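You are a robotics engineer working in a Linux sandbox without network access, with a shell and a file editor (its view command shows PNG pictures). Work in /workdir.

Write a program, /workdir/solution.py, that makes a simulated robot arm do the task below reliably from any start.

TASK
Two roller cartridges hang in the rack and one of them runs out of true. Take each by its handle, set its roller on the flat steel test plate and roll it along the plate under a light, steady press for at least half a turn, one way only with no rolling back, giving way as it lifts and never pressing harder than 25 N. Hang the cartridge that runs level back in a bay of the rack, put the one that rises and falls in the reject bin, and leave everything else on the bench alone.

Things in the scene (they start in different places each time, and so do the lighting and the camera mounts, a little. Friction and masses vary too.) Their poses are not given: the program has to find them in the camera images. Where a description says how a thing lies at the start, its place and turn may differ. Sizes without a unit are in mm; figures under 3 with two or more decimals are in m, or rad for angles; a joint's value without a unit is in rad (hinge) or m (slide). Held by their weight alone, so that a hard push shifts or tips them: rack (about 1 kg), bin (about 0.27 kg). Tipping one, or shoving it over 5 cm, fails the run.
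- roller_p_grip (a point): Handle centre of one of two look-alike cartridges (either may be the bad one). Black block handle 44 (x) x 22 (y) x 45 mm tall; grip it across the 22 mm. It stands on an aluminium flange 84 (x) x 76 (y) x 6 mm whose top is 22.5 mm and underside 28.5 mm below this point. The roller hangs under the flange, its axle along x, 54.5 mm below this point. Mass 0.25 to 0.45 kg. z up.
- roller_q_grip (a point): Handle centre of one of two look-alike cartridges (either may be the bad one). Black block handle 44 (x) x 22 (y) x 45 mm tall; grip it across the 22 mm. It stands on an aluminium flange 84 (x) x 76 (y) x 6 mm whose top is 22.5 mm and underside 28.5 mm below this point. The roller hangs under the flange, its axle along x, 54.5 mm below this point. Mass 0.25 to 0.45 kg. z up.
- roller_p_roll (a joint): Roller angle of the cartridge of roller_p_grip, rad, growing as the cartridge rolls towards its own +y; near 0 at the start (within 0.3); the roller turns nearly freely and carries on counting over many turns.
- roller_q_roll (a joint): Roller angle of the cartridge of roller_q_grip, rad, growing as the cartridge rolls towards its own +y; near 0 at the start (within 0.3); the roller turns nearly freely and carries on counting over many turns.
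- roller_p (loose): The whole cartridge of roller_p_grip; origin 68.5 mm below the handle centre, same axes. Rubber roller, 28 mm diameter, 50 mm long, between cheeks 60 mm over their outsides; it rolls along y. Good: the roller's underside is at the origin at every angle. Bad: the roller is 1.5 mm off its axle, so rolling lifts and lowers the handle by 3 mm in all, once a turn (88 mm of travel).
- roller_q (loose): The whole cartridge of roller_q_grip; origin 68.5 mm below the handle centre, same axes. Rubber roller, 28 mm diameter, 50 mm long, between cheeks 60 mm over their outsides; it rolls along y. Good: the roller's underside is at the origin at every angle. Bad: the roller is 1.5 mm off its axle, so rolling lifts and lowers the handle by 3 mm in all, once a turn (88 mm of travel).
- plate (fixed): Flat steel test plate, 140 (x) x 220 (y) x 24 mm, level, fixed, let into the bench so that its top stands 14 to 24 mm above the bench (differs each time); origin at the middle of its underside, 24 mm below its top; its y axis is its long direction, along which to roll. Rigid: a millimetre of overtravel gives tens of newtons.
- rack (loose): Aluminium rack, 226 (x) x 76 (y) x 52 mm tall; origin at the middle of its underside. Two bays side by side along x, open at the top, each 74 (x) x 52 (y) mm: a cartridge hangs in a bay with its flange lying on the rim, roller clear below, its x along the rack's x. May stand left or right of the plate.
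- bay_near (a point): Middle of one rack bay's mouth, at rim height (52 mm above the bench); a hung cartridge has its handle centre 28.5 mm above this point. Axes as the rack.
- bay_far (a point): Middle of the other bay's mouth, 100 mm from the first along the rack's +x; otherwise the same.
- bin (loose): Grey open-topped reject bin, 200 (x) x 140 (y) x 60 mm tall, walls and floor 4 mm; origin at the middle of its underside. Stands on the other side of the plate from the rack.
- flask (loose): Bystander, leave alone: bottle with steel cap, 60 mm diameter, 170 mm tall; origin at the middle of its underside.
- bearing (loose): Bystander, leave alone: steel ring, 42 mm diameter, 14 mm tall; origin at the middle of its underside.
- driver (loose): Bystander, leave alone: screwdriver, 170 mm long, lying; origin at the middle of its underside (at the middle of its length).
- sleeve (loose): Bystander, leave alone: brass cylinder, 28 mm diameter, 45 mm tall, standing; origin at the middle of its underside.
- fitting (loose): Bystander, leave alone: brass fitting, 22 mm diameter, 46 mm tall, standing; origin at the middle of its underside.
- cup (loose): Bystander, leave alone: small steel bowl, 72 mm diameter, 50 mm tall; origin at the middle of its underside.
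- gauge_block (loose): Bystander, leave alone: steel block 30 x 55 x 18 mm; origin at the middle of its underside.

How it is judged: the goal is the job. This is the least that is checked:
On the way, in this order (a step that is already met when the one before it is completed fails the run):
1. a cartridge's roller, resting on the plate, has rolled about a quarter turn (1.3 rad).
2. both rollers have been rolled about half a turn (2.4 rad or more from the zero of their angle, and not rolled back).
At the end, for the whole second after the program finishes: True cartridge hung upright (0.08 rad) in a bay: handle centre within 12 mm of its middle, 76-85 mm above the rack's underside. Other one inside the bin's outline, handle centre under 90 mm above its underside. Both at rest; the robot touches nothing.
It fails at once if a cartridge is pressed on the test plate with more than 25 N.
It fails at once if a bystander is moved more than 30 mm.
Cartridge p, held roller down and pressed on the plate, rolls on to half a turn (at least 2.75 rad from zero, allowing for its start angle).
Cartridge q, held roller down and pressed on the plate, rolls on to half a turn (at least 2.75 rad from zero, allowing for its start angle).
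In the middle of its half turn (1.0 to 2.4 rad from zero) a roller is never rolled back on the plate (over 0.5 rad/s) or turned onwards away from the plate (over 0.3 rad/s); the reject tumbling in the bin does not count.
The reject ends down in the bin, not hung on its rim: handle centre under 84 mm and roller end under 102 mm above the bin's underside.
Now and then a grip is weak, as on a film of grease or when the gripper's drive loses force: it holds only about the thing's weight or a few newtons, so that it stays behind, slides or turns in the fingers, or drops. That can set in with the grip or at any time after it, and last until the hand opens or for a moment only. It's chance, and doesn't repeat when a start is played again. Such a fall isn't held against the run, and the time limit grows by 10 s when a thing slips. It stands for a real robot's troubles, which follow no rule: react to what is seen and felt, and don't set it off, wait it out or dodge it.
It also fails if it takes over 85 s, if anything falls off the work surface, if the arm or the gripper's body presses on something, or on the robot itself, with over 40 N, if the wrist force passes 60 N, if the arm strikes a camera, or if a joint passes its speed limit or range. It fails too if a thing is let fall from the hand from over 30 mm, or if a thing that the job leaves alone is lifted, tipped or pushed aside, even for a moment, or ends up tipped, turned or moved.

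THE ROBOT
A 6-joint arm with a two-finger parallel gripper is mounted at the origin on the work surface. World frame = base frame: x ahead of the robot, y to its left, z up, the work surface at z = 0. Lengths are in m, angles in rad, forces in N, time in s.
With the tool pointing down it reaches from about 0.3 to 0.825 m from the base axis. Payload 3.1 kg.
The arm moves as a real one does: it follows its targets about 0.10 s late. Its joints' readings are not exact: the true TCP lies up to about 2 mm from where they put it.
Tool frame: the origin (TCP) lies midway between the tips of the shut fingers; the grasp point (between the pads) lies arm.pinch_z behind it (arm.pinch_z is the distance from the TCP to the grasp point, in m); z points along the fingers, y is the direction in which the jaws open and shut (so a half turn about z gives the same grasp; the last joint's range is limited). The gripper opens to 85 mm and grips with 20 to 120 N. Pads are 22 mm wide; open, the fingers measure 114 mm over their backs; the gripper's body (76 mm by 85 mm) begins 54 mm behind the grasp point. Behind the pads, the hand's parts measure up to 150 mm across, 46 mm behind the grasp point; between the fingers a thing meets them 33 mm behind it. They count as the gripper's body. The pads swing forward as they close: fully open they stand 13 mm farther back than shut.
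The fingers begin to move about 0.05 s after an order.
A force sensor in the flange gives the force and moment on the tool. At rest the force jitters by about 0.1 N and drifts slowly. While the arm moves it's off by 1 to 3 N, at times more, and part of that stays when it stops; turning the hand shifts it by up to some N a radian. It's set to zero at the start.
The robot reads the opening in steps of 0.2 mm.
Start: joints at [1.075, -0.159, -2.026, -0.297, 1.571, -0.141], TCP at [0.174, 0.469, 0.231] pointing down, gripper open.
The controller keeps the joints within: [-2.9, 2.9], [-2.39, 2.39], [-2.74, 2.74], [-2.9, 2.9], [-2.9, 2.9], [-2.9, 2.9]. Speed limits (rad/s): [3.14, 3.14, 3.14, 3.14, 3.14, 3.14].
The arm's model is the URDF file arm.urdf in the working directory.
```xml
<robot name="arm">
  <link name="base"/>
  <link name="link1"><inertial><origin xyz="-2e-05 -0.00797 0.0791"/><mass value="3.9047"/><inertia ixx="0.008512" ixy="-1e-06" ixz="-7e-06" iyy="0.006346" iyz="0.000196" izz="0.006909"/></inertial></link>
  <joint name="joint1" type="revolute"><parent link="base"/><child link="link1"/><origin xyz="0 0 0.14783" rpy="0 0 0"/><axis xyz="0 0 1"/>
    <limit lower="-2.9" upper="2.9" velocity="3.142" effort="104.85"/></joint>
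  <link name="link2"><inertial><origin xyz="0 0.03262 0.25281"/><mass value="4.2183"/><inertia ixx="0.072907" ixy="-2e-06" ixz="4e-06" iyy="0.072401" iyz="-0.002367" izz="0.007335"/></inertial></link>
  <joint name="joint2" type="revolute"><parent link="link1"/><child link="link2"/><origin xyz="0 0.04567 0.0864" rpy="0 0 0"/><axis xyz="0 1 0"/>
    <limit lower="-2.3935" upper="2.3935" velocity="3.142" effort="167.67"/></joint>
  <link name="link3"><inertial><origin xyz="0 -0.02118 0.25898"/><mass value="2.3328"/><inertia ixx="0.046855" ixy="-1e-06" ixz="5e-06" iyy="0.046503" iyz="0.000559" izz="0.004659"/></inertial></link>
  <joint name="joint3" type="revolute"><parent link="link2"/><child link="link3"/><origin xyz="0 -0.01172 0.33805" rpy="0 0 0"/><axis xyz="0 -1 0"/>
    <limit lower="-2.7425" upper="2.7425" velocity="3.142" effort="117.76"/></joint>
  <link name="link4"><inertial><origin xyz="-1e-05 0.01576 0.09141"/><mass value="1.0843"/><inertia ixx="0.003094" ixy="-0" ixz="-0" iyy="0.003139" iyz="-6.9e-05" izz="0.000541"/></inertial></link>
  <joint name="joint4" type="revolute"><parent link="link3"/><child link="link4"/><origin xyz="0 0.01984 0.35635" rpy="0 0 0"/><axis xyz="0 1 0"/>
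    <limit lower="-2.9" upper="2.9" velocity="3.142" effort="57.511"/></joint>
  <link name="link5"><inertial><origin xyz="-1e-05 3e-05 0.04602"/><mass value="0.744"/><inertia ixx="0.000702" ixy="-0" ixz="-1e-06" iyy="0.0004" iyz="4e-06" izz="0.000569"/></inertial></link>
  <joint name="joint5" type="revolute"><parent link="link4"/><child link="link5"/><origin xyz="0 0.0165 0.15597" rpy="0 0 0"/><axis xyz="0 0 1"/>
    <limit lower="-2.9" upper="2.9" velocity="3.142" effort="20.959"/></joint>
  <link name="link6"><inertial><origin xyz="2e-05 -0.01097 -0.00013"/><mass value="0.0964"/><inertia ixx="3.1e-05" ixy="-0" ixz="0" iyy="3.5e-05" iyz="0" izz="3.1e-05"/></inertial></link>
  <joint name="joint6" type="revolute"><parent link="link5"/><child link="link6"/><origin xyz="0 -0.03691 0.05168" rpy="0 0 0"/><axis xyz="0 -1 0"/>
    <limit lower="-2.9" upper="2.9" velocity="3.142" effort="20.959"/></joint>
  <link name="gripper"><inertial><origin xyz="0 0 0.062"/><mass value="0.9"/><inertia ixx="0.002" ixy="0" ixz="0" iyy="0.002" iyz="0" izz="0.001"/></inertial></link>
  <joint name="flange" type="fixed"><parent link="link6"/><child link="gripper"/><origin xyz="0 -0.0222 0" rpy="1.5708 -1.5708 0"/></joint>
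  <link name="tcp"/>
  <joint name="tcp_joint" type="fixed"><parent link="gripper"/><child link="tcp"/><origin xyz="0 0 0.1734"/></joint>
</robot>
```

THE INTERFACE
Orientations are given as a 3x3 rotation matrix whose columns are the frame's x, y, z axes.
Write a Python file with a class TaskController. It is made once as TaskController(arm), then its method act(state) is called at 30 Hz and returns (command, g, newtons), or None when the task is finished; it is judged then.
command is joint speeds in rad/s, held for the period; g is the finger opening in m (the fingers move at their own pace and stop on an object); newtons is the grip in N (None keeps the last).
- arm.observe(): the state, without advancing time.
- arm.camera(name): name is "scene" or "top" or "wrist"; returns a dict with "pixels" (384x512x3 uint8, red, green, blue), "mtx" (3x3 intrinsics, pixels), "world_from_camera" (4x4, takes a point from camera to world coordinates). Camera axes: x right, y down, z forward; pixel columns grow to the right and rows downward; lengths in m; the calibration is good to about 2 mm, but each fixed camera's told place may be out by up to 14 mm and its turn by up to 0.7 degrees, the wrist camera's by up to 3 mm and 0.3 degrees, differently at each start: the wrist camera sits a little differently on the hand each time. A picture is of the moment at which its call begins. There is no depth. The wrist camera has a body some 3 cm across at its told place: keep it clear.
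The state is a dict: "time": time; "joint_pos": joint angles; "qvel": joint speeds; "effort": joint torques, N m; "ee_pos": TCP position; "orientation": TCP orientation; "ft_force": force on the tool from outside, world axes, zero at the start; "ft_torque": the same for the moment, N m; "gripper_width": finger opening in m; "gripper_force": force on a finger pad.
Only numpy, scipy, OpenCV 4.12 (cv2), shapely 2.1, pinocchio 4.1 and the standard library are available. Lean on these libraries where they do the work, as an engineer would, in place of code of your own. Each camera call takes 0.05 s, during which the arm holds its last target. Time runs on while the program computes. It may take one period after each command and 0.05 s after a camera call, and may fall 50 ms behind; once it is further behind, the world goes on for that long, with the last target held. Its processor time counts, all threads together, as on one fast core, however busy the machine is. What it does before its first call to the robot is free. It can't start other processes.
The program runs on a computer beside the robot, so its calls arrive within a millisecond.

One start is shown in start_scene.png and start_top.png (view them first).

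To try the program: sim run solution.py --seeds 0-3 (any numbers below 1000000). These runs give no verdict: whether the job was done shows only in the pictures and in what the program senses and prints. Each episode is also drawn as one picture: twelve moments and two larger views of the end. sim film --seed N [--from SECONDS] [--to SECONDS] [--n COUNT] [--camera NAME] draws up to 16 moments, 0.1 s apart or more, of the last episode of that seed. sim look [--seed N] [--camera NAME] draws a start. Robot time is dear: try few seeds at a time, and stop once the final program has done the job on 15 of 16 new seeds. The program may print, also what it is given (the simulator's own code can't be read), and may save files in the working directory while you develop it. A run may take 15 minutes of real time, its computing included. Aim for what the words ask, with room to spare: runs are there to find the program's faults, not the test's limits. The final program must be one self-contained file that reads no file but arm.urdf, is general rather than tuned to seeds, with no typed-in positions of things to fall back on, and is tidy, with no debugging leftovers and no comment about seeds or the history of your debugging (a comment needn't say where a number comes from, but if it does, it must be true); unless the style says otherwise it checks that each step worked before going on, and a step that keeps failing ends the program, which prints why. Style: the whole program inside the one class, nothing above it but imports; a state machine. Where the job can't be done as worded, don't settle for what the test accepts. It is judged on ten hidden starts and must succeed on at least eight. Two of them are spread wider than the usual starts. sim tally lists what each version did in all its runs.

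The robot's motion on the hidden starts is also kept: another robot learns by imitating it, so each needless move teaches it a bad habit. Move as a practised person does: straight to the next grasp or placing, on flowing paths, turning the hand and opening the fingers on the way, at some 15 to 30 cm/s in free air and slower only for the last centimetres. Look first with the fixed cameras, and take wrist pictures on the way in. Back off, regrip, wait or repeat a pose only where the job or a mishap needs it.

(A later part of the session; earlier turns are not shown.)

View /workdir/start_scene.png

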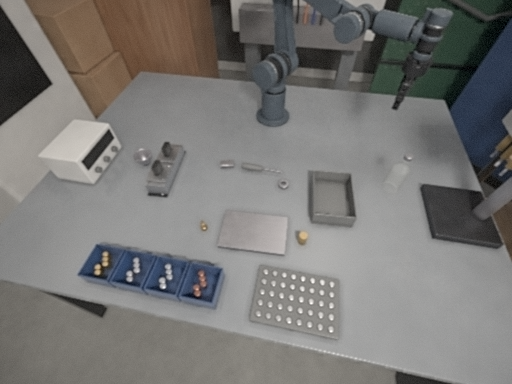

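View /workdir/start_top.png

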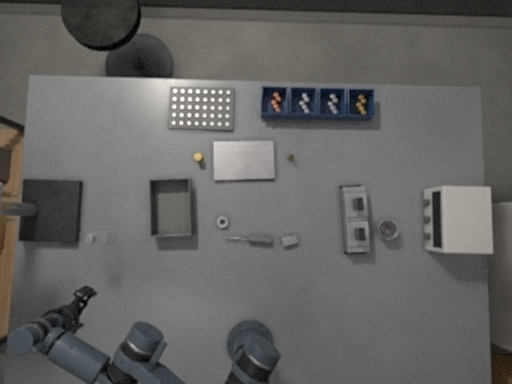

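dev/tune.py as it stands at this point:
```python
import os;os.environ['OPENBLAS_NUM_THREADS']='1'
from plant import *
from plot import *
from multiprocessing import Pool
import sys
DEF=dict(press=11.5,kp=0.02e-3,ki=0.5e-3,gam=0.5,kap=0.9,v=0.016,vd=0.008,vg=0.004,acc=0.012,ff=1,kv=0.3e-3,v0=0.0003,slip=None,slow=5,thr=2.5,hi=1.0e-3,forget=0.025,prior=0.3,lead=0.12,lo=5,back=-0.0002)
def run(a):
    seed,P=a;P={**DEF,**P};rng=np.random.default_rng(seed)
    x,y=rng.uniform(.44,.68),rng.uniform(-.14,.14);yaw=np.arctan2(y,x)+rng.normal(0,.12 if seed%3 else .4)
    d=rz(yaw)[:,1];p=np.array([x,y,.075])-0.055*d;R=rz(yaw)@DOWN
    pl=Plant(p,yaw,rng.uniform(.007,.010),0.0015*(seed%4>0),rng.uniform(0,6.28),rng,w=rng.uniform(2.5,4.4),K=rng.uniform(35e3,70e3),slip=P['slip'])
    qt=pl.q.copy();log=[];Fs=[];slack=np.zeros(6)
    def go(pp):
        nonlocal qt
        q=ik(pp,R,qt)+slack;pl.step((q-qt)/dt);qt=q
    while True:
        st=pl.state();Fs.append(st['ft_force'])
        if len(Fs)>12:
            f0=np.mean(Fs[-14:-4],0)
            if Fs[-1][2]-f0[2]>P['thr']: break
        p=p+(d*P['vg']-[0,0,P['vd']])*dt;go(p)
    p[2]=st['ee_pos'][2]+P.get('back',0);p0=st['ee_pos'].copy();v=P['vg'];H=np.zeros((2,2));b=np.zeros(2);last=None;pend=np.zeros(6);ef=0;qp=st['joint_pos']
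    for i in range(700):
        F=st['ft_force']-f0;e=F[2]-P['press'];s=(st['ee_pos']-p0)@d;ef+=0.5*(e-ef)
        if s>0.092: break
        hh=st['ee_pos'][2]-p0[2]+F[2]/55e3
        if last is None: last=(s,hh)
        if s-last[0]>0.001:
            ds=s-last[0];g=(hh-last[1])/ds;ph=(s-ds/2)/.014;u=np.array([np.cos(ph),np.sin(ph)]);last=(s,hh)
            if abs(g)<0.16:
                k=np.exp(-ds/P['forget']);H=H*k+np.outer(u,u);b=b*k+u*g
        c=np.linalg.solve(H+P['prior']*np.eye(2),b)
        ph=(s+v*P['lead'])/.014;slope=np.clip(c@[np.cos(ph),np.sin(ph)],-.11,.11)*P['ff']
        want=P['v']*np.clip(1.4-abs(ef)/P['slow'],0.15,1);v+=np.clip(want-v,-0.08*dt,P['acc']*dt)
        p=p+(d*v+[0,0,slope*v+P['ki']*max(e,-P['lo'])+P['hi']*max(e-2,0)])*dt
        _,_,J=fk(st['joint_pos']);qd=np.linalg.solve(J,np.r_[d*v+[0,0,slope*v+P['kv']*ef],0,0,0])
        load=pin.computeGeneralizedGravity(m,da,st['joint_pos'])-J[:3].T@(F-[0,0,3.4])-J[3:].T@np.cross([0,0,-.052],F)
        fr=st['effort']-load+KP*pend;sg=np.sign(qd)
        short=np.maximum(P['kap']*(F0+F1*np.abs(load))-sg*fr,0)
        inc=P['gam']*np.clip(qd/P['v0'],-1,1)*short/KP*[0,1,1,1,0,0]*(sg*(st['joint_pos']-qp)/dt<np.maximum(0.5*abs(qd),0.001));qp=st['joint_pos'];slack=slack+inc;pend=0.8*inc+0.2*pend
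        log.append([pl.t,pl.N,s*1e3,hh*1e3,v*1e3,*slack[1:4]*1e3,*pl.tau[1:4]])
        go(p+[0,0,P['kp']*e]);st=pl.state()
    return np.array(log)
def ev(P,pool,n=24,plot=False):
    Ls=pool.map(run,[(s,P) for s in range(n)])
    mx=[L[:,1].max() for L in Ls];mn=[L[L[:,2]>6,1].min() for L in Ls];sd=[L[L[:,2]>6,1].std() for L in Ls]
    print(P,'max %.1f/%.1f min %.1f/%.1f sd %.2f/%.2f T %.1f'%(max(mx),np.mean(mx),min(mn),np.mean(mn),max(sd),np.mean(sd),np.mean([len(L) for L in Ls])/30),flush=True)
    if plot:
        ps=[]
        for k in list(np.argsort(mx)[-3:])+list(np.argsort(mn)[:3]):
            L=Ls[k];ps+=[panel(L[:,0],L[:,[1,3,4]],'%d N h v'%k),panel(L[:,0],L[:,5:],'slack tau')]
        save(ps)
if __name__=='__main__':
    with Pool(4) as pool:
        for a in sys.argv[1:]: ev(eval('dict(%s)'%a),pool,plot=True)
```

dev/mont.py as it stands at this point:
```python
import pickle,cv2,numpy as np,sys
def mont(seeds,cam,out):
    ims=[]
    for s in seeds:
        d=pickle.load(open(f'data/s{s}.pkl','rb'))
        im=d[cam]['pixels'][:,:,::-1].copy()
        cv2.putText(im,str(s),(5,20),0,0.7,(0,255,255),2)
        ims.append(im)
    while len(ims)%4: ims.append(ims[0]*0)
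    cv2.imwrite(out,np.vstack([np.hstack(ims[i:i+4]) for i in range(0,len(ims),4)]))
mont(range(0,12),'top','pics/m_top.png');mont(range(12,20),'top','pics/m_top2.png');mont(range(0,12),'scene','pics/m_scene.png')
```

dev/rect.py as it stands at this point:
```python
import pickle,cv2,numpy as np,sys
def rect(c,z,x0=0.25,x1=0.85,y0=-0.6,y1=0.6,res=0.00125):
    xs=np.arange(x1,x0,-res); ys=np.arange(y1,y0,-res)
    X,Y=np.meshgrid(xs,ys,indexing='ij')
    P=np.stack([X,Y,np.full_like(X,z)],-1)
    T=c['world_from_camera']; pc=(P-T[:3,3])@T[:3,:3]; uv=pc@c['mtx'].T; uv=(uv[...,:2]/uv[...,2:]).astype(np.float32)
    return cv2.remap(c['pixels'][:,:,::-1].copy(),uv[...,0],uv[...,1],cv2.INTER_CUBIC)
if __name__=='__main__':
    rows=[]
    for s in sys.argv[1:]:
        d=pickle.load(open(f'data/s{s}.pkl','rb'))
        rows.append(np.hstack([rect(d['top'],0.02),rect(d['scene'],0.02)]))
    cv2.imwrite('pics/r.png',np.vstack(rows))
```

Create /workdir/solution.py:
```python
from collections import Counter
from itertools import product
from types import SimpleNamespace

import cv2
import numpy as np
import pinocchio as pin
from scipy.spatial.transform import Rotation
from shapely.geometry import LineString, Point, Polygon


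class TaskController:
    """Roll-tests two cartridges, hangs the true one in the rack and bins the other.

    A state machine. Each state is a generator that yields once per control period and
    returns the name of the next state:

        survey -> reach -> grip -> land -> roll -> hang or discard -> reach ... -> finish

    and, after a mishap only: regrip, reseat, dropped, search, back_off.

    Poses are 4x4 matrices. A cartridge's frame is at its handle centre. The hand frame
    coincides with it in a square grasp: z up out of the fingers, y across the jaws.
    Lengths are in m, except in the shape models, which are drawn in mm.
    """

    DT = 1 / 30
    TRIES = 4                   # failures of one step that end the program

    # The arm
    START = np.array([1.075, -0.159, -2.026, -0.297, 1.571, -0.141])
    JOINT_RANGE = np.array([2.9, 2.39, 2.74, 2.9, 2.9, 2.9]) - 0.03
    JOINT_SPEED = 2.4
    SERVO_STIFFNESS = np.array([2400.0, 1750.0, 750.0])     # joints 2 to 4, N m/rad
    FRICTION = np.array([5.5, 3.2, 2.26])                   # joints 2 to 4, N m
    FRICTION_PER_LOAD = np.array([0.187, 0.244, 0.121])

    # The things
    HANDLE = (0.044, 0.022)     # thickness along the cartridge's x and y
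    ROLLER_RADIUS = 0.014
    ROLLER_DEPTH = 0.0685       # underside of the roller below the handle centre
    HUNG_HEIGHT = 0.0805        # handle centre of a hung cartridge
    BAYS = (-0.05, 0.05)        # along the rack's x
    PLATE_TOP = (0.014, 0.024)
    PLATE_HALF_LENGTH = 0.11
    BIN_FLOOR = 0.004
    LOW_THINGS = 0.064          # clears the rack, the bin and the small bystanders
    HANDLE_TOPS = 0.110         # clears a hung cartridge
    TYPICAL_WEIGHT = 3.4

    # Free motion
    CRUISE, CLIMB, ACCELERATION = 0.27, 0.20, 0.8
    TURN_RADIUS = 0.2           # a turn of 1 rad takes as long as a move of this length
    ARC = 0.018                 # extra height that rounds the corners of a path
    LOOK_AHEAD = 0.02           # way left when the wrist picture is taken
    LOOKOUT = 0.22              # hand height for finding a fallen cartridge

    # Forces
    GRIP, FIRM_GRIP = 60.0, 120.0
    TOUCH, BUMP, CRASH = 3.0, 9.0, 35.0

    # The roll test
    PRESS = 11.5
    CONTACT_STIFFNESS = 55e3
    ROLL_SPEED, GLIDE_SPEED, LANDING_SPEED = 0.016, 0.004, 0.008
    ROLL_START = -0.058         # along the plate, from its middle
    ROLL_LENGTH = 0.092         # a whole turn shows the whole rise and fall
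    RISE, LEVEL, SUNK = 0.001, 0.0005, 0.0038

    SEEN = 0.42                 # least edge score at which a thing counts as seen

    def __init__(self, arm):
        cv2.setNumThreads(1)
        self.arm = arm
        self.model = pin.buildModelFromUrdf("arm.urdf")
        self.data = self.model.createData()
        self.tcp = self.model.getFrameId("tcp")
        self.tip = arm.pinch_z - 0.002      # fingertips below the hand frame
        self.tcp_in_hand = self.frame((0, 0, -self.tip), roll=np.pi)
        self.shapes = self.draw_shapes()

        self.now = None                     # the latest robot state
        self.target = None                  # joint target of the drives
        self.take_up = np.zeros(6)          # share of the target that offsets friction
        self.goal = None                    # x, y, z, yaw, pitch, roll after all strokes
        self.strokes = []
        self.clock = 0.0
        self.opening, self.squeeze = 0.085, self.GRIP
        self.free_force = np.zeros(3)       # force reading just before the last touch

        self.rack = self.plate = self.bin = None
        self.rack_confirmed = False
        self.plate_top = self.PLATE_TOP     # range in which the plate's top lies
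        self.cartridges = []
        self.job = None                     # the cartridge being dealt with
        self.jaw_axis = 1                   # cartridge axis along which the jaws close
        self.held = None                    # its pose in the hand frame, while gripped
        self.sight_error = np.eye(4)        # corrects in-hand poses seen by the camera
        self.failures = Counter()
        self.enter("survey")

    # ---------------------------------------------------------------- state machine

    def act(self, state):
        self.now = state
        if self.target is None:
            at_start = np.abs(state["joint_pos"] - self.START).max() < 0.02
            self.target = (self.START if at_start else state["joint_pos"]).copy()
            self.goal = self.coordinates(self.forward(self.target))
        self.watch()
        while self.state != "end":
            try:
                next(self.steps)
                return self.drive(), self.opening, self.squeeze
            except StopIteration as done:
                self.enter(done.value)
        return None

    def enter(self, state):
        self.state = state
        self.steps = None if state == "end" else getattr(self, state)()

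    def watch(self):
        """Mishaps that interrupt any state."""
        if self.held is not None:
            if self.now["gripper_width"] < self.HANDLE[self.jaw_axis] - 0.007:
                self.enter("dropped")
            elif self.grip_is_weak():
                self.squeeze = self.FIRM_GRIP
        if self.state != "back_off" and np.linalg.norm(self.now["ft_force"]) > self.CRASH:
            self.enter(self.retry("the hand ran into something", "back_off"))

    def retry(self, why, state):
        """The state to go to after a failed step: `state`, or the end if it keeps failing."""
        self.failures[why] += 1
        if self.failures[why] >= self.TRIES:
            print(f"Giving up: {why}, {self.TRIES} times.")
            return "end"
        print(f"{self.now['time']:.1f} s: {why}")
        return state

    def next_step(self):
        """The state that carries on the job from here."""
        if self.held is None:
            waiting = [c for c in self.cartridges if not c.sorted]
            if not waiting:
                return "finish"
            self.job = waiting[0]
            return "reach"
        if self.job.verdict == "reject":
            return "discard"
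        square = self.jaw_axis == 1 and self.tilt(self.held) < 0.35
        return "land" if self.job.verdict is None and square else "hang"

    # ---------------------------------------------------------------- states of the job

    def survey(self):
        """Find the rack, the plate and the bin with the fixed cameras."""
        layout = self.find_layout(self.look("top"), self.look("scene"))
        yield
        if layout is None:
            return self.retry("the rack, the plate and the bin were not all found", "survey")
        self.rack, self.plate, self.bin = layout
        self.cartridges = [SimpleNamespace(bay=bay, pose=self.bay(bay), hung=True,
                                           verdict=None, sorted=False) for bay in self.BAYS]
        return self.next_step()

    def reach(self):
        """Bring the open fingers round the handle, correcting by a wrist picture."""
        job = self.job
        grasp, self.jaw_axis = self.plan_grasp(job.pose)
        self.opening = self.HANDLE[self.jaw_axis] + 0.026
        clear = self.HANDLE_TOPS + self.tip
        self.cross(grasp, clear)
        yield from self.approach()
        view = self.look()
        if not self.rack_confirmed and not self.confirm_rack(view):
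            return self.retry("the rack was not seen from the wrist", "reach")
        pose, score = self.refind(view, job)
        if score < self.SEEN:
            return self.retry("the cartridge is not where it was expected", "search")
        job.pose = pose
        grasp, self.jaw_axis = self.plan_grasp(pose)
        self.descend(grasp, clear)
        free, deadline = self.now["ft_force"], self.clock + 4
        while np.linalg.norm(self.hand()[:3, 3] - grasp[:3, 3]) > 0.004:
            if np.linalg.norm(self.now["ft_force"] - free) > 1.5 * self.BUMP or self.clock > deadline:
                return self.retry("the fingers did not get round the handle", "back_off")
            yield
        return "grip"

    def grip(self):
        """Close on the handle, check the grip and see how the cartridge sits in the hand."""
        self.opening, self.squeeze = 0.0, self.GRIP
        yield from self.wait(0.9, lambda: self.now["gripper_force"] > 0.8 * self.GRIP)
        yield from self.wait(0.1)
        if abs(self.now["gripper_width"] - self.HANDLE[self.jaw_axis]) > 0.004:
            self.opening = self.HANDLE[self.jaw_axis] + 0.026
            yield from self.wait(0.4)
            return self.retry("the fingers missed the handle", "back_off")
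        if self.grip_is_weak():
            return self.retry("the grip was weak", "regrip")
        self.learn_hold(self.look())
        return self.next_step()

    def land(self):
        """Carry the cartridge to the plate and glide its roller down onto it."""
        clear = self.carry_height(self.plate)
        self.cross(self.landing_pose(), clear)
        yield from self.approach()
        view = self.look()
        self.check_hold(view)
        self.plate = self.adjusted(view, "plate", self.plate)
        if self.next_step() != "land":
            return self.retry("the cartridge turned in the fingers", "hang")
        self.descend(self.landing_pose(), clear, leeway=0.02)
        glide = self.plate[:3, 1] * self.GLIDE_SPEED - (0, 0, self.LANDING_SPEED)
        depth = self.plate_top[1] - self.plate_top[0] + 0.014
        if not (yield from self.feel_down(glide, depth)):
            return self.retry("the roller did not meet the plate", "back_off")
        return "roll"

    def roll(self):
        """Roll a whole turn under a steady press, and judge the cartridge by its height."""
        along = self.plate[:3, 1]
        track = []                          # (travel, height), about a point a millimetre
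        speed, error = self.GLIDE_SPEED, 0.0
        first_height = self.hand()[2, 3]
        self.goal[2] = first_height - 0.0002
        memory = SimpleNamespace(joints=self.now["joint_pos"], under_way=np.zeros(3))
        verdict, deadline = None, self.clock + 20
        while verdict is None:
            force = self.now["ft_force"] - self.free_force
            place = self.hand()[:3, 3]
            travel = (place - self.plate[:3, 3]) @ along
            if force[2] > self.TOUCH and (not track or travel > track[-1][0] + 0.001):
                track.append((travel, place[2] + force[2] / self.CONTACT_STIFFNESS))
                verdict = self.judge(np.array(track))
            if travel > self.PLATE_HALF_LENGTH - 0.025 or self.clock > deadline:
                break
            excess = force[2] - self.PRESS
            error += 0.5 * (excess - error)
            wanted = self.ROLL_SPEED * np.clip(1.4 - abs(error) / 5, 0.15, 1)
            speed += np.clip(wanted - speed, -0.08 * self.DT, 0.012 * self.DT)
            velocity = speed * (along + (0, 0, self.slope(track, travel + 0.15 * speed)))
            give = 0.0005 * max(excess, -5) + 0.001 * max(excess - 2, 0)
            self.goal[:3] += (velocity + (0, 0, give)) * self.DT
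            self.take_up_friction(velocity + (0, 0, 0.0003 * error), force, memory)
            yield
        self.restart_from(self.forward(self.target))
        heights = [first_height] + [height for _, height in track]
        slid = np.ptp(heights) > self.SUNK or self.grip_is_weak()
        self.job.verdict = verdict
        if verdict is None:
            if self.retry("the roll gave no clear answer", "land") == "end":
                return "end"
        else:
            print(f"{self.now['time']:.1f} s: {verdict}, height range {1e3 * np.ptp(heights):.1f} mm")
        if slid:
            return self.retry("the cartridge slid in the fingers on the plate", "reseat")
        top = np.mean(heights) + self.held[2, 3] - self.ROLLER_DEPTH
        self.plate_top = (top, top)
        return self.next_step()

    def hang(self):
        """Lower the cartridge into its bay, let go, and see that it hangs there."""
        job = self.job
        clear = self.carry_height(self.bay(job.bay))
        self.cross(self.hanging_pose(), clear)
        yield from self.approach()
        view = self.look()
        self.check_hold(view)
        if not self.rack_confirmed:
            self.rack, self.rack_confirmed = self.adjusted(view, "rack", self.rack), True
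        self.descend(self.hanging_pose(), clear)
        touched = yield from self.feel_down((0, 0, -0.02), 0.012)
        if not touched or abs((self.hand() @ self.held)[2, 3] - self.HUNG_HEIGHT) > 0.009:
            self.rack_confirmed = False
            return self.retry("the cartridge did not go into its bay", "back_off")
        yield from self.let_go(0.06)
        job.pose, job.hung = self.bay(job.bay), True
        pose, score = self.refind(self.look(), job)
        if score < self.SEEN:
            return self.retry("the cartridge is not seen hanging", "search")
        job.pose = pose
        centred = np.linalg.norm(pose[:2, 3] - self.bay(job.bay)[:2, 3]) < 0.009
        if job.verdict == "true" and not centred:
            return self.retry("the cartridge hangs off centre", "reach")
        job.sorted = job.verdict == "true"
        return self.next_step()

    def discard(self):
        """Set the cartridge down on the floor of the bin and let go."""
        clear = self.carry_height(self.bin)
        self.cross(self.bin_pose(), clear)
        yield from self.approach()
        view = self.look()
        self.check_hold(view)
        self.bin = self.adjusted(view, "bin", self.bin)
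        self.descend(self.bin_pose(), clear, leeway=0.008)
        touched = yield from self.feel_down((0, 0, -0.025), 0.018)
        if not touched or self.underside(self.hand() @ self.held) > self.BIN_FLOOR + 0.015:
            return self.retry("the cartridge did not reach the floor of the bin", "back_off")
        self.job.pose, self.job.hung = self.hand() @ self.held, False
        self.job.sorted = True
        yield from self.let_go(0.07)
        return self.next_step()

    def finish(self):
        """Let the hand stop and the last cartridge come to rest."""
        yield from self.wait(2.0, lambda: not self.strokes)
        yield from self.wait(0.2 if self.job.hung else 0.7)
        verdicts = sorted(c.verdict for c in self.cartridges)
        print("Done." if verdicts == ["reject", "true"] else f"Both cartridges tested as {verdicts[0]}.")
        return "end"

    # ---------------------------------------------------------------- states after a mishap

    def regrip(self):
        """Open the fingers a little and take the handle again."""
        self.opening = self.HANDLE[self.jaw_axis] + 0.014
        yield from self.wait(0.6, lambda: self.now["gripper_width"] > self.opening - 0.002)
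        return "grip"

    def reseat(self):
        """Renew a weak grip while the cartridge stands on the plate, caged by the fingers."""
        self.restart_from(self.hand())
        self.opening = self.HANDLE[1] + 0.007
        yield from self.wait(0.15)
        self.add_stroke(np.array([0, 0, 0.004, 0, 0, 0]))
        yield from self.wait(0.45)
        self.opening, self.squeeze = 0.0, self.GRIP
        yield from self.wait(0.5, lambda: self.now["gripper_force"] > 0.8 * self.GRIP)
        yield from self.wait(0.1)
        if self.grip_is_weak():
            return self.retry("the grip was weak", "reseat")
        self.check_hold(self.look())
        return self.next_step()

    def dropped(self):
        """The fingers have shut on nothing: stop, and go after the cartridge."""
        job, self.held = self.job, None
        self.opening, self.squeeze = self.HANDLE[1] + 0.026, self.GRIP
        hand = self.hand()
        self.brake()
        yield
        if np.linalg.norm(hand[:2, 3] - self.bay(job.bay)[:2, 3]) < 0.02:
            job.pose, job.hung = self.bay(job.bay), True
            return self.retry("the cartridge stayed behind in its bay", "reach")
        job.pose, job.hung = self.frame((*hand[:2, 3], 0.05), self.goal[3]), False
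        return self.retry("the cartridge fell", "search")

    def search(self):
        """Look down on where the cartridge was last known to be and find how it lies."""
        job = self.job
        height = self.LOOKOUT + 0.04 * self.failures["the cartridge was not found"]
        yaw = self.nearest_turn(np.arctan2(job.pose[1, 3], job.pose[0, 3]), self.goal[3], 0.5)
        lookout = self.frame((*job.pose[:2, 3], height), yaw) @ self.frame((-0.04, 0, 0))
        self.cross(lookout, self.HANDLE_TOPS + self.tip, top=height)
        yield from self.wait(4.0, lambda: not self.strokes)
        yield from self.wait(0.3)
        pose, score = self.find_fallen(self.look())
        if score < self.SEEN:
            return self.retry("the cartridge was not found", "search")
        job.pose = pose
        job.hung = self.tilt(pose) < 0.15 and abs(pose[2, 3] - self.HUNG_HEIGHT) < 0.01
        if job.hung:
            job.pose = self.frame((*pose[:2, 3], self.HUNG_HEIGHT), self.coordinates(pose)[3])
        in_bin = self.footprint("bin", self.bin).buffer(-0.015).contains(Point(pose[:2, 3]))
        job.sorted = job.verdict == "reject" and in_bin and pose[2, 3] < 0.07
        return self.next_step()

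    def back_off(self):
        """Rise clear of whatever was in the way, then try again."""
        self.restart_from(self.hand())
        self.add_stroke(np.array([0, 0, 0.04, 0, 0, 0]), self.CLIMB)
        yield from self.wait(1.0, lambda: not self.strokes)
        return self.next_step()

    # ---------------------------------------------------------------- parts of states

    def wait(self, seconds, until=lambda: False):
        deadline = self.clock + seconds
        while self.clock < deadline and not until():
            yield

    def approach(self):
        """Wait until the hand is about to arrive above its goal."""
        yield
        while self.stroke_length(self.way_left(self.clock)) > self.LOOK_AHEAD:
            yield

    def feel_down(self, creep, depth):
        """End the descent by creeping on until something is felt, and stop there."""
        floor, readings = self.goal[2] - depth, []
        while self.goal[2] > floor:
            readings.append(self.now["ft_force"])
            self.free_force = np.median(readings[-16:-3] or readings, axis=0)
            slow = abs(self.way_left(self.clock)[2]) < 0.001
            if readings[-1][2] - self.free_force[2] > (self.TOUCH if slow else self.BUMP):
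                self.goal, self.strokes = self.goal - self.way_left(self.clock), []
                return slow
            if slow:
                self.goal[:3] += np.multiply(creep, self.DT)
            yield
        return False

    def let_go(self, rise):
        """Open the fingers and draw them back off the handle."""
        self.restart_from(self.hand())
        self.held, self.opening = None, self.HANDLE[self.jaw_axis] + 0.026
        yield from self.wait(0.6, lambda: self.now["gripper_width"] > self.opening - 0.018)
        self.add_stroke(np.r_[rise * self.hand()[:3, 2], 0, 0, 0], self.CLIMB)
        yield from self.wait(1.0, lambda: self.stroke_length(self.way_left(self.clock)) < 0.015)

    def grip_is_weak(self):
        return self.now["gripper_force"] < 0.6 * self.GRIP

    # ---------------------------------------------------------------- the roll test

    def judge(self, track):
        """"true", "reject", or None while the track does not tell yet.

        Slipping in the fingers only ever lowers the hand, so a rise marks the reject,
        and half a turn at one level marks the true cartridge.
        """
        travel, height = track.T
        if travel[-1] - travel[0] < self.ROLL_LENGTH:
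            return None
        if (height - np.minimum.accumulate(height)).max() > self.RISE:
            return "reject"
        ends = np.searchsorted(travel, travel + 1.15 * np.pi * self.ROLLER_RADIUS)
        spreads = [np.ptp(height[i:end + 1]) for i, end in enumerate(ends) if end < len(travel)]
        return "true" if min(spreads) < self.LEVEL else None

    def slope(self, track, travel):
        """The slope to expect at `travel`, from a once-a-turn wave fitted to the last slopes."""
        if len(track) < 2:
            return 0.0
        at, height = np.array(track).T
        slopes, at = np.diff(height) / np.diff(at), (at[1:] + at[:-1]) / 2
        weight = np.exp((at - at[-1]) / 0.025) * (np.abs(slopes) < 0.16)
        phase = np.r_[at, travel] / self.ROLLER_RADIUS
        wave = np.c_[np.cos(phase), np.sin(phase)]
        weighted = wave[:-1].T * weight
        fit = np.linalg.solve(weighted @ wave[:-1] + 0.2 * np.eye(2), weighted @ slopes)
        return np.clip(wave[-1] @ fit, -0.11, 0.11)

    def take_up_friction(self, velocity, force, memory):
        """Load each stuck joint to just short of sliding the way it should go.

        Friction in the shoulder, elbow and wrist is worth more than the whole press, so a
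        joint that has to reverse would otherwise hold the roller rigid for too long.
        """
        joints = self.now["joint_pos"]
        jacobian = self.jacobian(joints)
        wanted = np.linalg.solve(jacobian, np.r_[velocity, 0, 0, 0])[1:4]
        moved = (joints - memory.joints)[1:4] / self.DT
        wrench = np.r_[force - (0, 0, self.TYPICAL_WEIGHT),
                       np.cross((0, 0, self.tip - self.ROLLER_DEPTH), force)]
        load = (pin.computeGeneralizedGravity(self.model, self.data, joints) - jacobian.T @ wrench)[1:4]
        friction = self.now["effort"][1:4] - load + self.SERVO_STIFFNESS * memory.under_way
        sliding = self.FRICTION + self.FRICTION_PER_LOAD * np.abs(load)
        missing = np.maximum(0.9 * sliding - np.sign(wanted) * friction, 0)
        stuck = np.sign(wanted) * moved < np.maximum(0.5 * np.abs(wanted), 0.001)
        step = 0.5 * stuck * np.clip(wanted / 0.0003, -1, 1) * missing / self.SERVO_STIFFNESS
        self.take_up[1:4] += step
        memory.joints, memory.under_way = joints, 0.8 * step + 0.2 * memory.under_way

    # ---------------------------------------------------------------- where the hand goes

    def bay(self, offset):
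        return self.rack @ self.frame((offset, 0, self.HUNG_HEIGHT))

    def plan_grasp(self, pose):
        """Hand pose, and the cartridge axis along which the jaws close.

        An upright cartridge is taken squarely. One that lies over is taken from above by
        the two faces of its handle that stand most nearly upright.
        """
        if self.tilt(pose) < 0.35:
            return pose @ self.frame(yaw=0 if pose[:2, 0] @ pose[:2, 3] > 0 else np.pi), 1
        axis = int(abs(pose[2, 1]) < abs(pose[2, 0]))
        across, handle = pose[:3, axis], pose[:3, 2]
        up = np.array([0, 0, 1]) - across[2] * across
        up /= np.linalg.norm(up)
        if np.cross(across, up) @ handle < 0:
            across = -across
        lean = max(np.arccos(up @ handle) - 0.95, 0)
        grasp = np.eye(4)
        grasp[:3] = np.c_[np.cross(across, up), across, up, pose[:3, 3] + 0.007 * handle]
        grasp = grasp @ self.frame(pitch=lean)
        if grasp[:2, 0] @ pose[:2, 3] < -0.7 * np.linalg.norm(pose[:2, 3]):
            grasp = grasp @ self.frame(yaw=np.pi)       # spares the last joint's range
        return grasp, axis

    def holding(self, place, yaw):
        """Hand pose that holds the cartridge upright at `place`."""
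        return self.frame(place, yaw) @ np.linalg.inv(self.held)

    def landing_pose(self):
        start = self.plate @ self.frame((0, self.ROLL_START, 0))
        height = self.plate_top[1] + self.ROLLER_DEPTH + 0.006
        return self.holding((*start[:2, 3], height), self.coordinates(start)[3])

    def hanging_pose(self):
        """Just above the bay; a slanted hand leans towards the plate and off the other bay."""
        bay = self.bay(self.job.bay)
        place, yaw = bay[:3, 3] + (0, 0, 0.005), self.coordinates(bay)[3]
        options = [self.holding(place, yaw + turn) for turn in (0, np.pi)]
        if self.tilt(self.held) < 0.35:
            return max(options, key=lambda hand: hand[:2, 0] @ place[:2])
        to_plate = np.sign((self.plate[:3, 3] - place) @ bay[:3, 1]) * bay[:3, 1]
        free = to_plate + np.sign(self.job.bay) * bay[:3, 0]
        return max(options, key=lambda hand: hand[:3, 2] @ free)

    def bin_pose(self):
        """Hand upright, with the cartridge just above the middle of the bin's floor."""
        yaw = self.coordinates(self.bin)[3]
        yaw += np.round((self.goal[3] - yaw) / (np.pi / 2)) * np.pi / 2
        hand = self.frame(yaw=yaw)
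        cartridge = hand @ self.held
        hand[:2, 3] = self.bin[:2, 3] - (cartridge @ (0, 0, -0.023, 1))[:2]
        hand[2, 3] = self.BIN_FLOOR + 0.007 - self.underside(cartridge)
        return hand

    def carry_height(self, place):
        """Hand height at which the held cartridge clears everything on the way to `place`."""
        path = LineString([self.goal[:2], place[:2, 3]])
        in_the_way = any(c is not self.job and c.hung and path.distance(Point(c.pose[:2, 3])) < 0.07
                         for c in self.cartridges)
        below = max(-self.underside(self.held), self.ROLLER_DEPTH - self.held[2, 3])
        return (self.HANDLE_TOPS if in_the_way else self.LOW_THINGS) + below

    def underside(self, pose):
        """Height of the lowest point of a cartridge."""
        outline = self.shapes["cartridge"].points @ pose[2, :3]
        roller = (-(self.ROLLER_DEPTH - self.ROLLER_RADIUS) * pose[2, 2] - 0.025 * abs(pose[2, 0])
                  - self.ROLLER_RADIUS * np.hypot(pose[2, 1], pose[2, 2]))
        return pose[2, 3] + min(outline.min(), roller)

    # ---------------------------------------------------------------- motion
    # A path is a sum of overlapping smooth strokes (up, across, down, corrections), which
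    # rounds its corners and lets a picture change the goal without stopping the hand.

    def cross(self, hand, clear, top=None):
        """Rise, and set off towards the spot above `hand` as soon as height `clear` allows."""
        if top is None:
            top = max(clear + self.ARC, self.goal[2])
        self.add_stroke(np.array([0, 0, top - self.goal[2], 0, 0, 0]), self.CLIMB)
        times = np.arange(0, 3, self.DT)
        risen = times[np.argmax(top - self.way_left(self.clock + times)[:, 2] >= clear)]
        self.add_stroke(self.sideways_to(hand), delay=max(risen - 0.1, 0))

    def descend(self, hand, clear, leeway=0.002):
        """Go down to `hand`, passing height `clear` only when within `leeway` of above it."""
        self.add_stroke(self.sideways_to(hand))
        times = np.arange(0, 4, self.DT)
        way = self.way_left(self.clock + times) * (1, 1, 0, 1, 1, 1)
        arrived = times[self.stroke_length(way) > leeway].max(initial=0)
        drop, spare = self.goal[2] - hand[2, 3], self.goal[2] - clear
        stroke = self.add_stroke(np.array([0, 0, -drop, 0, 0, 0]), self.CLIMB)
        passing = times[np.argmax(drop * self.progress(stroke, self.clock + times) >= spare)]
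        stroke.start += max(arrived - passing, 0)

    def sideways_to(self, hand):
        step = self.coordinates(hand) - self.goal
        bearing = np.arctan2(hand[1, 3], hand[0, 3])
        step[2] = 0
        step[3] = bearing + self.wrap(self.goal[3] + step[3] - bearing) - self.goal[3]
        return step

    def add_stroke(self, step, speed=CRUISE, delay=0.0):
        length = max(self.stroke_length(step), 1e-6)
        ramp = min(speed / self.ACCELERATION, np.sqrt(length / self.ACCELERATION))
        stroke = SimpleNamespace(step=step, start=self.clock + delay, ramp=ramp,
                                 span=length / (self.ACCELERATION * ramp))
        self.strokes.append(stroke)
        self.goal = self.goal + step
        return stroke

    def brake(self):
        """Replace all strokes by the slowing half of a short one."""
        ramp, left = 0.2, self.way_left(self.clock)
        step = (self.way_left(self.clock - self.DT) - left) / self.DT * ramp
        self.goal = self.goal - left + step / 2
        self.strokes = [SimpleNamespace(step=step, start=self.clock - ramp, ramp=ramp, span=ramp)]
        self.goal = self.goal + self.coordinates(self.forward(self.target + self.take_up)) \
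            - self.coordinates(self.forward(self.target))
        self.take_up = np.zeros(6)

    def restart_from(self, hand):
        """Forget the planned path and hold the hand at `hand`."""
        pose = self.coordinates(hand)
        pose[3] = self.goal[3] + self.wrap(pose[3] - self.goal[3])
        self.goal, self.strokes, self.take_up = pose, [], np.zeros(6)

    def stroke_length(self, step):
        return np.maximum(np.linalg.norm(step[..., :3], axis=-1),
                          np.linalg.norm(step[..., 3:], axis=-1) * self.TURN_RADIUS)

    @staticmethod
    def progress(stroke, time):
        """Share of a stroke done at `time`; its speed rises and falls along half cosines."""
        def run_up(t):
            eased = np.clip(t, 0, stroke.ramp)
            wave = stroke.ramp / np.pi * np.sin(np.pi * eased / stroke.ramp)
            return (eased - wave) / 2 + np.maximum(t - stroke.ramp, 0)
        time = time - stroke.start
        return (run_up(time) - run_up(time - stroke.span)) / stroke.span

    def way_left(self, time):
        left = np.zeros(np.shape(time) + (6,))
        for stroke in self.strokes:
            left += np.multiply.outer(1 - self.progress(stroke, time), stroke.step)
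        return left

    def drive(self):
        """Advance the path by one period; the joint speeds that take the drives there."""
        self.clock += self.DT
        self.strokes = [s for s in self.strokes if self.clock < s.start + s.span + s.ramp]
        pose = self.goal - self.way_left(self.clock)
        tcp = self.frame(pose[:3], *pose[3:]) @ self.tcp_in_hand
        joints = self.target.copy()
        for _ in range(3):
            now = self.forward(joints) @ self.tcp_in_hand
            error = np.r_[tcp[:3, 3] - now[:3, 3], pin.log3(tcp[:3, :3] @ now[:3, :3].T)]
            jacobian = self.jacobian(joints)
            joints += jacobian.T @ np.linalg.solve(jacobian @ jacobian.T + 1e-5 * np.eye(6), error)
        joints = np.clip(joints + self.take_up, -self.JOINT_RANGE, self.JOINT_RANGE)
        speeds = (joints - self.target) / self.DT
        speeds /= max(1, np.abs(speeds).max() / self.JOINT_SPEED)
        self.target = self.target + speeds * self.DT
        return speeds

    # ---------------------------------------------------------------- kinematics

    def forward(self, joints):
        pin.framesForwardKinematics(self.model, self.data, joints)
        return self.data.oMf[self.tcp].homogeneous @ np.linalg.inv(self.tcp_in_hand)

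    def jacobian(self, joints):
        return pin.computeFrameJacobian(self.model, self.data, joints, self.tcp, pin.LOCAL_WORLD_ALIGNED)

    def hand(self):
        return self.forward(self.now["joint_pos"])

    @staticmethod
    def frame(place=(0, 0, 0), yaw=0.0, pitch=0.0, roll=0.0):
        pose = np.eye(4)
        pose[:3, :3], pose[:3, 3] = pin.rpy.rpyToMatrix(float(roll), float(pitch), float(yaw)), place
        return pose

    @staticmethod
    def coordinates(pose):
        return np.r_[pose[:3, 3], pin.rpy.matrixToRpy(pose[:3, :3].copy())[::-1]]

    @staticmethod
    def tilt(pose):
        return np.arccos(np.clip(pose[2, 2], -1, 1))

    @staticmethod
    def wrap(angle):
        return (angle + np.pi) % (2 * np.pi) - np.pi

    def nearest_turn(self, wanted, present, tolerance):
        """The yaw nearest to `present` that is within `tolerance` of `wanted`."""
        return wanted + np.clip(self.wrap(present - wanted), -tolerance, tolerance)

    # ---------------------------------------------------------------- finding things

    def find_layout(self, top, side):
        """Poses of the rack, the plate and the bin, or None."""
        guesses = self.rectangles(top)
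        racks = [self.slide(top, "loaded rack", guess, 0.012) for guess in guesses["rack"]]
        rack, score = max(racks, key=lambda found: found[1], default=(None, 0))
        if score < self.SEEN:
            return None
        # The two cameras are out by different amounts: make them agree on the rack.
        offset = self.slide(side, "loaded rack", rack, 0.052, turn=0)[0][:3, 3] - rack[:3, 3]
        side.projection, side.eye = side.projection @ self.frame(offset), side.eye - offset
        more = self.rectangles(side)

        def weigh(name, first, second):
            found = []
            for guess in guesses[name] + more[name]:
                pose, score = self.slide(first, name, guess, 0.02)
                other, other_score = self.slide(second, name, pose, 0.02, turn=0)
                pose[:3, 3] = (pose[:3, 3] + other[:3, 3]) / 2
                found.append((pose, (score + other_score) / 2))
            return [(pose, score) for pose, score in found if score > self.SEEN]

        def possible(plate, box):
            outlines = [self.footprint(*thing).buffer(-0.01)
                        for thing in (("rack", rack), ("plate", plate), ("bin", box))]
            apart = not any(outlines[i].intersects(outlines[i - 1]) for i in range(3))
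            return apart and (rack - plate)[:3, 3] @ (box - plate)[:3, 3] < 0

        pairs = [(plate_score + bin_score, plate, box) for (plate, plate_score), (box, bin_score)
                 in product(weigh("plate", top, side), weigh("bin", side, top)) if possible(plate, box)]
        if not pairs:
            return None
        _, plate, box = max(pairs, key=lambda pair: pair[0])
        return [pose if pose[:2, 0] @ pose[:2, 3] > 0 else pose @ self.frame(yaw=np.pi)
                for pose in (rack, plate, box)]

    def rectangles(self, view):
        """Likely poses of each thing: the best rectangles of its size within the arm's reach."""
        cell, level = 0.004, 0.04
        bench = np.array([[cell, 0, 0.15], [0, cell, -0.7], [0, 0, level], [0, 0, 1]])
        plan = self.edge_field(cv2.warpPerspective(
            view.pixels, view.projection @ bench, (180, 350), borderMode=cv2.BORDER_REPLICATE,
            flags=cv2.INTER_LINEAR | cv2.WARP_INVERSE_MAP), 0.6, 0.012)
        corners = np.array([(0, 0), (180, 0), (0, 350), (180, 350)])
        peaks = {"rack": [], "plate": [], "bin": []}
        for yaw in np.radians(np.arange(0, 90, 5)):
            axes = self.frame(yaw=yaw)[:2, :2]
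            low, high = (corners @ axes).min(0), (corners @ axes).max(0)
            turned = np.c_[axes, axes @ low]
            facing = cv2.warpAffine(plan @ np.float32([np.cos(2 * yaw), np.sin(2 * yaw)]), turned,
                                    (high - low).astype(int), flags=cv2.INTER_LINEAR | cv2.WARP_INVERSE_MAP)
            for name, quarter in product(peaks, (0, 1)):
                shape = self.shapes[name]
                scale = (view.eye[2] - level) / (view.eye[2] - shape.top)
                w, h = np.round(np.roll(shape.half, quarter) * scale / cell).astype(int)
                ends, sides = cv2.blur(facing, (1, 2 * h - 1)), -cv2.blur(facing, (2 * w - 1, 1))
                a, b, c, d = ends[h:-h, :-2 * w], ends[h:-h, 2 * w:], sides[:-2 * h, w:-w], sides[2 * h:, w:-w]
                match = (a + b + c + d) / 4 + np.minimum(np.minimum(a, b), np.minimum(c, d))
                for _ in range(3):
                    _, value, _, (i, j) = cv2.minMaxLoc(match)
                    cv2.circle(match, (i, j), 10, -1, -1)
                    seen = bench[:3] @ np.r_[turned @ (i + w, j + h, 1), 1]
                    place = (view.eye + (seen - view.eye) / scale)[:2]
                    if 0.3 < np.linalg.norm(place) < 0.8:
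                        peaks[name].append((value, *place, yaw + quarter * np.pi / 2))
        guesses = {name: [] for name in peaks}
        for name, kept in guesses.items():
            for _, x, y, yaw in sorted(peaks[name], reverse=True):
                if len(kept) < 4 and all(np.hypot(x - k[0, 3], y - k[1, 3]) > 0.04 for k in kept):
                    kept.append(self.frame((x, y, 0), yaw))
        return guesses

    def confirm_rack(self, view):
        """Correct the whole layout by where the wrist camera sees the rack."""
        if not all(c.hung for c in self.cartridges):
            return True
        rack, score = self.slide(view, "loaded rack", self.rack, 0.036, step=0.002, turn=0)
        if score < self.SEEN:
            return False
        shift = self.frame(rack[:3, 3] - self.rack[:3, 3])
        self.rack, self.plate, self.bin = rack, shift @ self.plate, shift @ self.bin
        self.rack_confirmed = True
        for cartridge in self.cartridges:
            cartridge.pose = self.bay(cartridge.bay)
        return True

    def refind(self, view, cartridge):
        """Pose and score of a cartridge that is near its known pose."""
        if cartridge.hung:
            return self.slide(view, "cartridge", cartridge.pose, 0.012, step=0.002)
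        return self.fit(view, "cartridge", cartridge.pose, (0.002,) * 3 + (0.04,) * 3, (3, 3, 1, 0, 0, 0))

    def adjusted(self, view, name, pose):
        """The pose of the rack, plate or bin as the wrist camera sees it, if it does."""
        seen, score = self.slide(view, name, pose, 0.021, step=0.003)
        return seen if score > self.SEEN else pose

    def learn_hold(self, view):
        """Note how the cartridge sits in the fingers that have just closed on it."""
        pose = self.coordinates(np.linalg.inv(view.hand) @ self.job.pose)
        turn = np.round(pose[3] / (np.pi / 2)) * np.pi / 2
        lean = np.linalg.inv(view.hand)[:3, :3] @ self.job.pose[:3, 2]
        held = self.frame(pose[:3] * (1, 0, 1), pitch=np.arctan2(lean[0], lean[2])) @ self.frame(yaw=turn)
        if self.job.hung:
            self.held, _ = self.fit_in_hand(view, held, (0.0015, 0.0015, 0, 0, 0, 0), (3, 3, 0, 0, 0, 0))
            self.sight_error = self.held @ np.linalg.inv(self.fit_in_hand(view, self.held)[0])
        else:
            self.held, _ = self.fit_in_hand(view, held, counts=(3, 3, 3, 0, 2, 0))

    def check_hold(self, view):
        """Update the cartridge's pose in the hand if it has slid or turned."""
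        expected = np.linalg.inv(self.sight_error) @ self.held
        pose, score = self.fit_in_hand(view, expected)
        far, far_score = self.fit_in_hand(view, self.frame((0, 0, -0.012)) @ expected,
                                          (0.002, 0, 0.003, 0, 0.1, 0), (4, 0, 8, 0, 4, 0))
        if far_score > score + 0.05:
            pose, score = far, far_score
        change = np.linalg.inv(expected) @ pose
        if score > self.SEEN and (np.linalg.norm(change[:3, 3]) > 0.002 or self.tilt(change) > 0.04):
            self.held = self.sight_error @ pose

    def fit_in_hand(self, view, held, steps=(0.001, 0.001, 0.002, 0, 0.04, 0), counts=(1, 1, 1, 0, 1, 0)):
        pose, score = self.fit(view, "cartridge", view.hand @ held, steps, counts, view.hand[:3, :3])
        return np.linalg.inv(view.hand) @ pose, score

    def find_fallen(self, view):
        """Pose and score of the lost cartridge: tries its ways of lying at each dark patch."""
        coarse = SimpleNamespace(**{**vars(view), "field": self.edge_field(view.pixels, 2.0, 0.01)})
        shade = np.log(cv2.cvtColor(view.pixels, cv2.COLOR_RGB2GRAY).astype(np.float32) + 12)
        shade = cv2.resize(shade, None, fx=0.25, fy=0.25, interpolation=cv2.INTER_AREA)[:58]
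        dark = cv2.GaussianBlur(shade, (0, 0), 8) - cv2.GaussianBlur(shade, (0, 0), 2)
        for other in self.cartridges:
            if other is not self.job and other.hung:
                cv2.circle(dark, (self.project(view, other.pose[:3, 3]) / 4).astype(int), 10, -1, -1)
        lying = [(0, 0, self.HUNG_HEIGHT), (0, 0.45, 0.085), (0, 0.91, 0.057), (0, 0.91, 0.1),
                 (0, 1.3, 0.045), (0, 2.1, 0.03), (1.25, 0, 0.057)]       # pitch, roll, height
        shifts = self.offsets((0.003, 0.003, 0, 0, 0, 0), (5, 5, 0, 0, 0, 0))
        tried = []
        for _ in range(4):
            _, _, _, patch = cv2.minMaxLoc(dark)
            cv2.circle(dark, patch, 7, -1, -1)
            ray = np.linalg.solve(view.projection[:, :3], (4 * patch[0] + 2, 4 * patch[1] + 2, 1))
            for (pitch, roll, height), yaw in product(lying, np.radians(np.arange(0, 360, 15))):
                pose = self.frame(view.eye + ray * (height - view.eye[2]) / ray[2], yaw, pitch, roll)
                tried.append(self.best_of(coarse, self.visible(view, "cartridge", pose), pose, shifts))
        tried.sort(key=lambda found: -found[1])
        steps = (0.003, 0.003, 0.008, 0.15, 0.15, 0.15)
        rough = [self.fit(coarse, "cartridge", pose, steps, (0,) * 6, rounds=2) for pose, _ in tried[:10]]
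        rough.sort(key=lambda found: -found[1])
        return max((self.fit(view, "cartridge", pose, np.divide(steps, 2), (1,) * 6) for pose, _ in rough[:3]),
                   key=lambda found: found[1])

    def footprint(self, name, pose):
        corners = np.array([(1, 1), (-1, 1), (-1, -1), (1, -1)]) * self.shapes[name].half
        return Polygon(corners @ pose[:2, :2].T + pose[:2, 3])

    # ---------------------------------------------------------------- matching shapes to pictures

    def draw_shapes(self):
        """Edges of each thing, as points with directions, and the blocks that can hide them."""
        def ring(x, y, z, mid=0):
            corners = [(mid + x, y, z), (mid - x, y, z), (mid - x, -y, z), (mid + x, -y, z)]
            return [(corners[i - 1], corners[i]) for i in range(4)]

        def posts(x, y, low, high, mid=0):
            return [((mid + a, b, low), (mid + a, b, high)) for a, b in product((x, -x), (y, -y))]

        def cartridge(mid, z):
            edges = (ring(22, 11, z + 22.5, mid) + ring(22, 11, z - 22.5, mid) + ring(42, 38, z - 22.5, mid)
                     + posts(22, 11, z - 22.5, z + 22.5, mid) + ring(42, 38, z - 28.5, mid))
            return edges, [((mid, 0, z), (22, 11, 22.5)), ((mid, 0, z - 25.5), (42, 38, 3)),
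                           ((mid, 0, z - 48), (30, 13, 19))]

        def shape(edges, blocks, spacing, half=(0, 0), top=0):
            points, directions = [], []
            for start, end in np.array(edges, float):
                length = np.linalg.norm(end - start)
                count = round(length / spacing)
                points += [start + (end - start) * (i + 0.5) / count for i in range(count)]
                directions += [(end - start) / length] * count
            return SimpleNamespace(points=np.array(points) / 1e3, directions=np.array(directions),
                                   blocks=np.reshape(blocks, (-1, 2, 3)) / 1e3,
                                   half=np.divide(half, 1e3), top=top / 1e3)

        frame, body = ring(113, 38, 52) + ring(113, 38, 0), [((0, 0, 26), (113, 38, 26))]
        near, far = cartridge(-50, 80.5), cartridge(50, 80.5)
        walls = [((x, 0, 28), (1, 70, 28)) for x in (98, -98)] + [((0, y, 28), (100, 1, 28)) for y in (68, -68)]
        return {
            "cartridge": shape(*cartridge(0, 0), 5),
            "rack": shape(frame + ring(37, 26, 52, -50) + ring(37, 26, 52, 50), body, 8, (113, 38), 55),
            "loaded rack": shape(frame + near[0] + far[0], body + near[1] + far[1], 9),
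            "plate": shape(ring(70, 110, 19), [], 8, (70, 110), 19),
            "bin": shape(ring(98, 68, 60) + ring(96, 66, 4) + ring(100, 70, 0) + posts(98, 68, 0, 60),
                         walls + [((0, 0, 2), (100, 70, 2))], 10, (99, 69), 60),
        }

    def look(self, camera="wrist"):
        """Take a picture and prepare it for matching."""
        state = self.arm.observe()
        shot = self.arm.camera(camera)
        view = SimpleNamespace(pixels=shot["pixels"], eye=shot["world_from_camera"][:3, 3], screens=[],
                               projection=shot["mtx"] @ np.linalg.inv(shot["world_from_camera"])[:3],
                               hand=self.forward(state["joint_pos"]), load=[])
        if camera != "wrist":
            view.field = self.edge_field(view.pixels, 0.8, 0.012)
            return view
        view.field = self.edge_field(view.pixels, 1.0, 0.02)
        reach = state["gripper_width"] / 2 + 0.041
        hand = [((0, y, 0.02), (0.012, 0.04, 0.037)) for y in (reach, -reach)] + [((0, 0, 0.06), (0.02, 0.07, 0.025))]
        view.screens = [(view.hand, np.array(hand))]
        if self.held is not None:
            view.load = [(view.hand @ self.held, self.shapes["cartridge"].blocks + [[0], [0.002]])]
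        return view

    @staticmethod
    def edge_field(pixels, blur, faint):
        """Per pixel, (cos, sin) of twice the gradient's angle, fading out below slope `faint`."""
        level = cv2.log(cv2.GaussianBlur(pixels.astype(np.float32), (0, 0), blur) + 12)
        gx, gy = cv2.Sobel(level, -1, 1, 0, scale=1 / 8), cv2.Sobel(level, -1, 0, 1, scale=1 / 8)
        mean = np.full((1, 3), 1 / 3, np.float32)
        xx, yy, xy = (cv2.transform(term, mean) for term in (gx * gx, gy * gy, gx * gy))
        size = np.sqrt(xx + yy)
        scale = (size + 1e-6) * (size + faint)
        return cv2.merge([(xx - yy) / scale, 2 * xy / scale])

    @staticmethod
    def project(view, points):
        image = points @ view.projection[:, :3].T + view.projection[:, 3]
        return image[..., :2] / image[..., 2:]

    def visible(self, view, name, pose):
        """Those edge points of a shape, with their directions, that the camera can see."""
        shape = self.shapes[name]
        points = shape.points @ pose[:3, :3].T + pose[:3, 3]
        image = self.project(view, points)
        shown = ((image > 2) & (image < np.array(view.pixels.shape[1::-1]) - 3)).all(1)
        for frame, blocks in [(pose, shape.blocks)] + view.screens + (view.load if name != "cartridge" else []):
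            start = ((points - frame[:3, 3]) @ frame[:3, :3])[:, None]
            ray = (view.eye - frame[:3, 3]) @ frame[:3, :3] - start + 1e-9
            middle, spread = (blocks[:, 0] - start) / ray, np.abs((blocks[:, 1] - 3e-4) / ray)
            enters, leaves = (middle - spread).max(2), (middle + spread).min(2)
            shown &= ~((enters < leaves) & (leaves > 0) & (enters < 1)).any(1)
        return shape.points[shown], shape.directions[shown]

    @staticmethod
    def offsets(steps, counts, axes=np.eye(3)):
        """A grid of small shifts and turns along and about `axes`, as (shifts, rotations)."""
        ranges = [step * np.arange(-count, count + 1) for step, count in zip(steps, counts)]
        grid = np.reshape(np.meshgrid(*ranges), (6, -1)).T
        return grid[:, :3] @ axes.T, Rotation.from_rotvec(grid[:, 3:] @ axes.T).as_matrix()

    def best_of(self, view, edges, pose, offsets):
        """The offset pose whose edges lie best along the picture's edges, and its score (at most 1)."""
        points, directions = edges
        if len(points) < 20:
            return pose, 0.0
        world = points @ pose[:3, :3].T + pose[:3, 3]
        run = self.project(view, world + 0.002 * directions @ pose[:3, :3].T) - self.project(view, world)
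        angle, weight = 2 * np.arctan2(run[:, 1], run[:, 0]), np.linalg.norm(run, axis=1)
        expected = -np.c_[np.cos(angle), np.sin(angle)] * weight[:, None] / weight.sum()
        poses = np.tile(pose, (len(offsets[0]), 1, 1))
        poses[:, :3, 3] += offsets[0]
        poses[:, :3, :3] = offsets[1] @ pose[:3, :3]
        image = np.float32(view.projection @ poses) @ np.float32(np.c_[points, np.ones(len(points))].T)
        found = cv2.remap(view.field, image[:, 0] / image[:, 2], image[:, 1] / image[:, 2], cv2.INTER_LINEAR)
        scores = np.einsum("ij,j", found.reshape(len(poses), -1), np.float32(expected.ravel()))
        return poses[scores.argmax()], float(scores.max())

    def fit(self, view, name, pose, steps, counts, axes=np.eye(3), rounds=3):
        """Search a grid of poses about `pose`, then close in with ever finer steps."""
        steps = np.array(steps, float)
        pose, score = self.best_of(view, self.visible(view, name, pose), pose, self.offsets(steps, counts, axes))
        edges = self.visible(view, name, pose)
        for _ in range(rounds):
            steps /= 2
            offsets = self.offsets(steps, (steps > 0).astype(int), axes)
            for _ in range(2):
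                pose, score = self.best_of(view, edges, pose, offsets)
        return pose, score

    def slide(self, view, name, pose, reach, step=0.004, turn=1):
        """Fit a thing that stands level, within `reach` of `pose`."""
        count = round(reach / step)
        return self.fit(view, name, pose, (step, step, 0, 0, 0, 0.04), (count, count, 0, 0, 0, turn), rounds=2)
```

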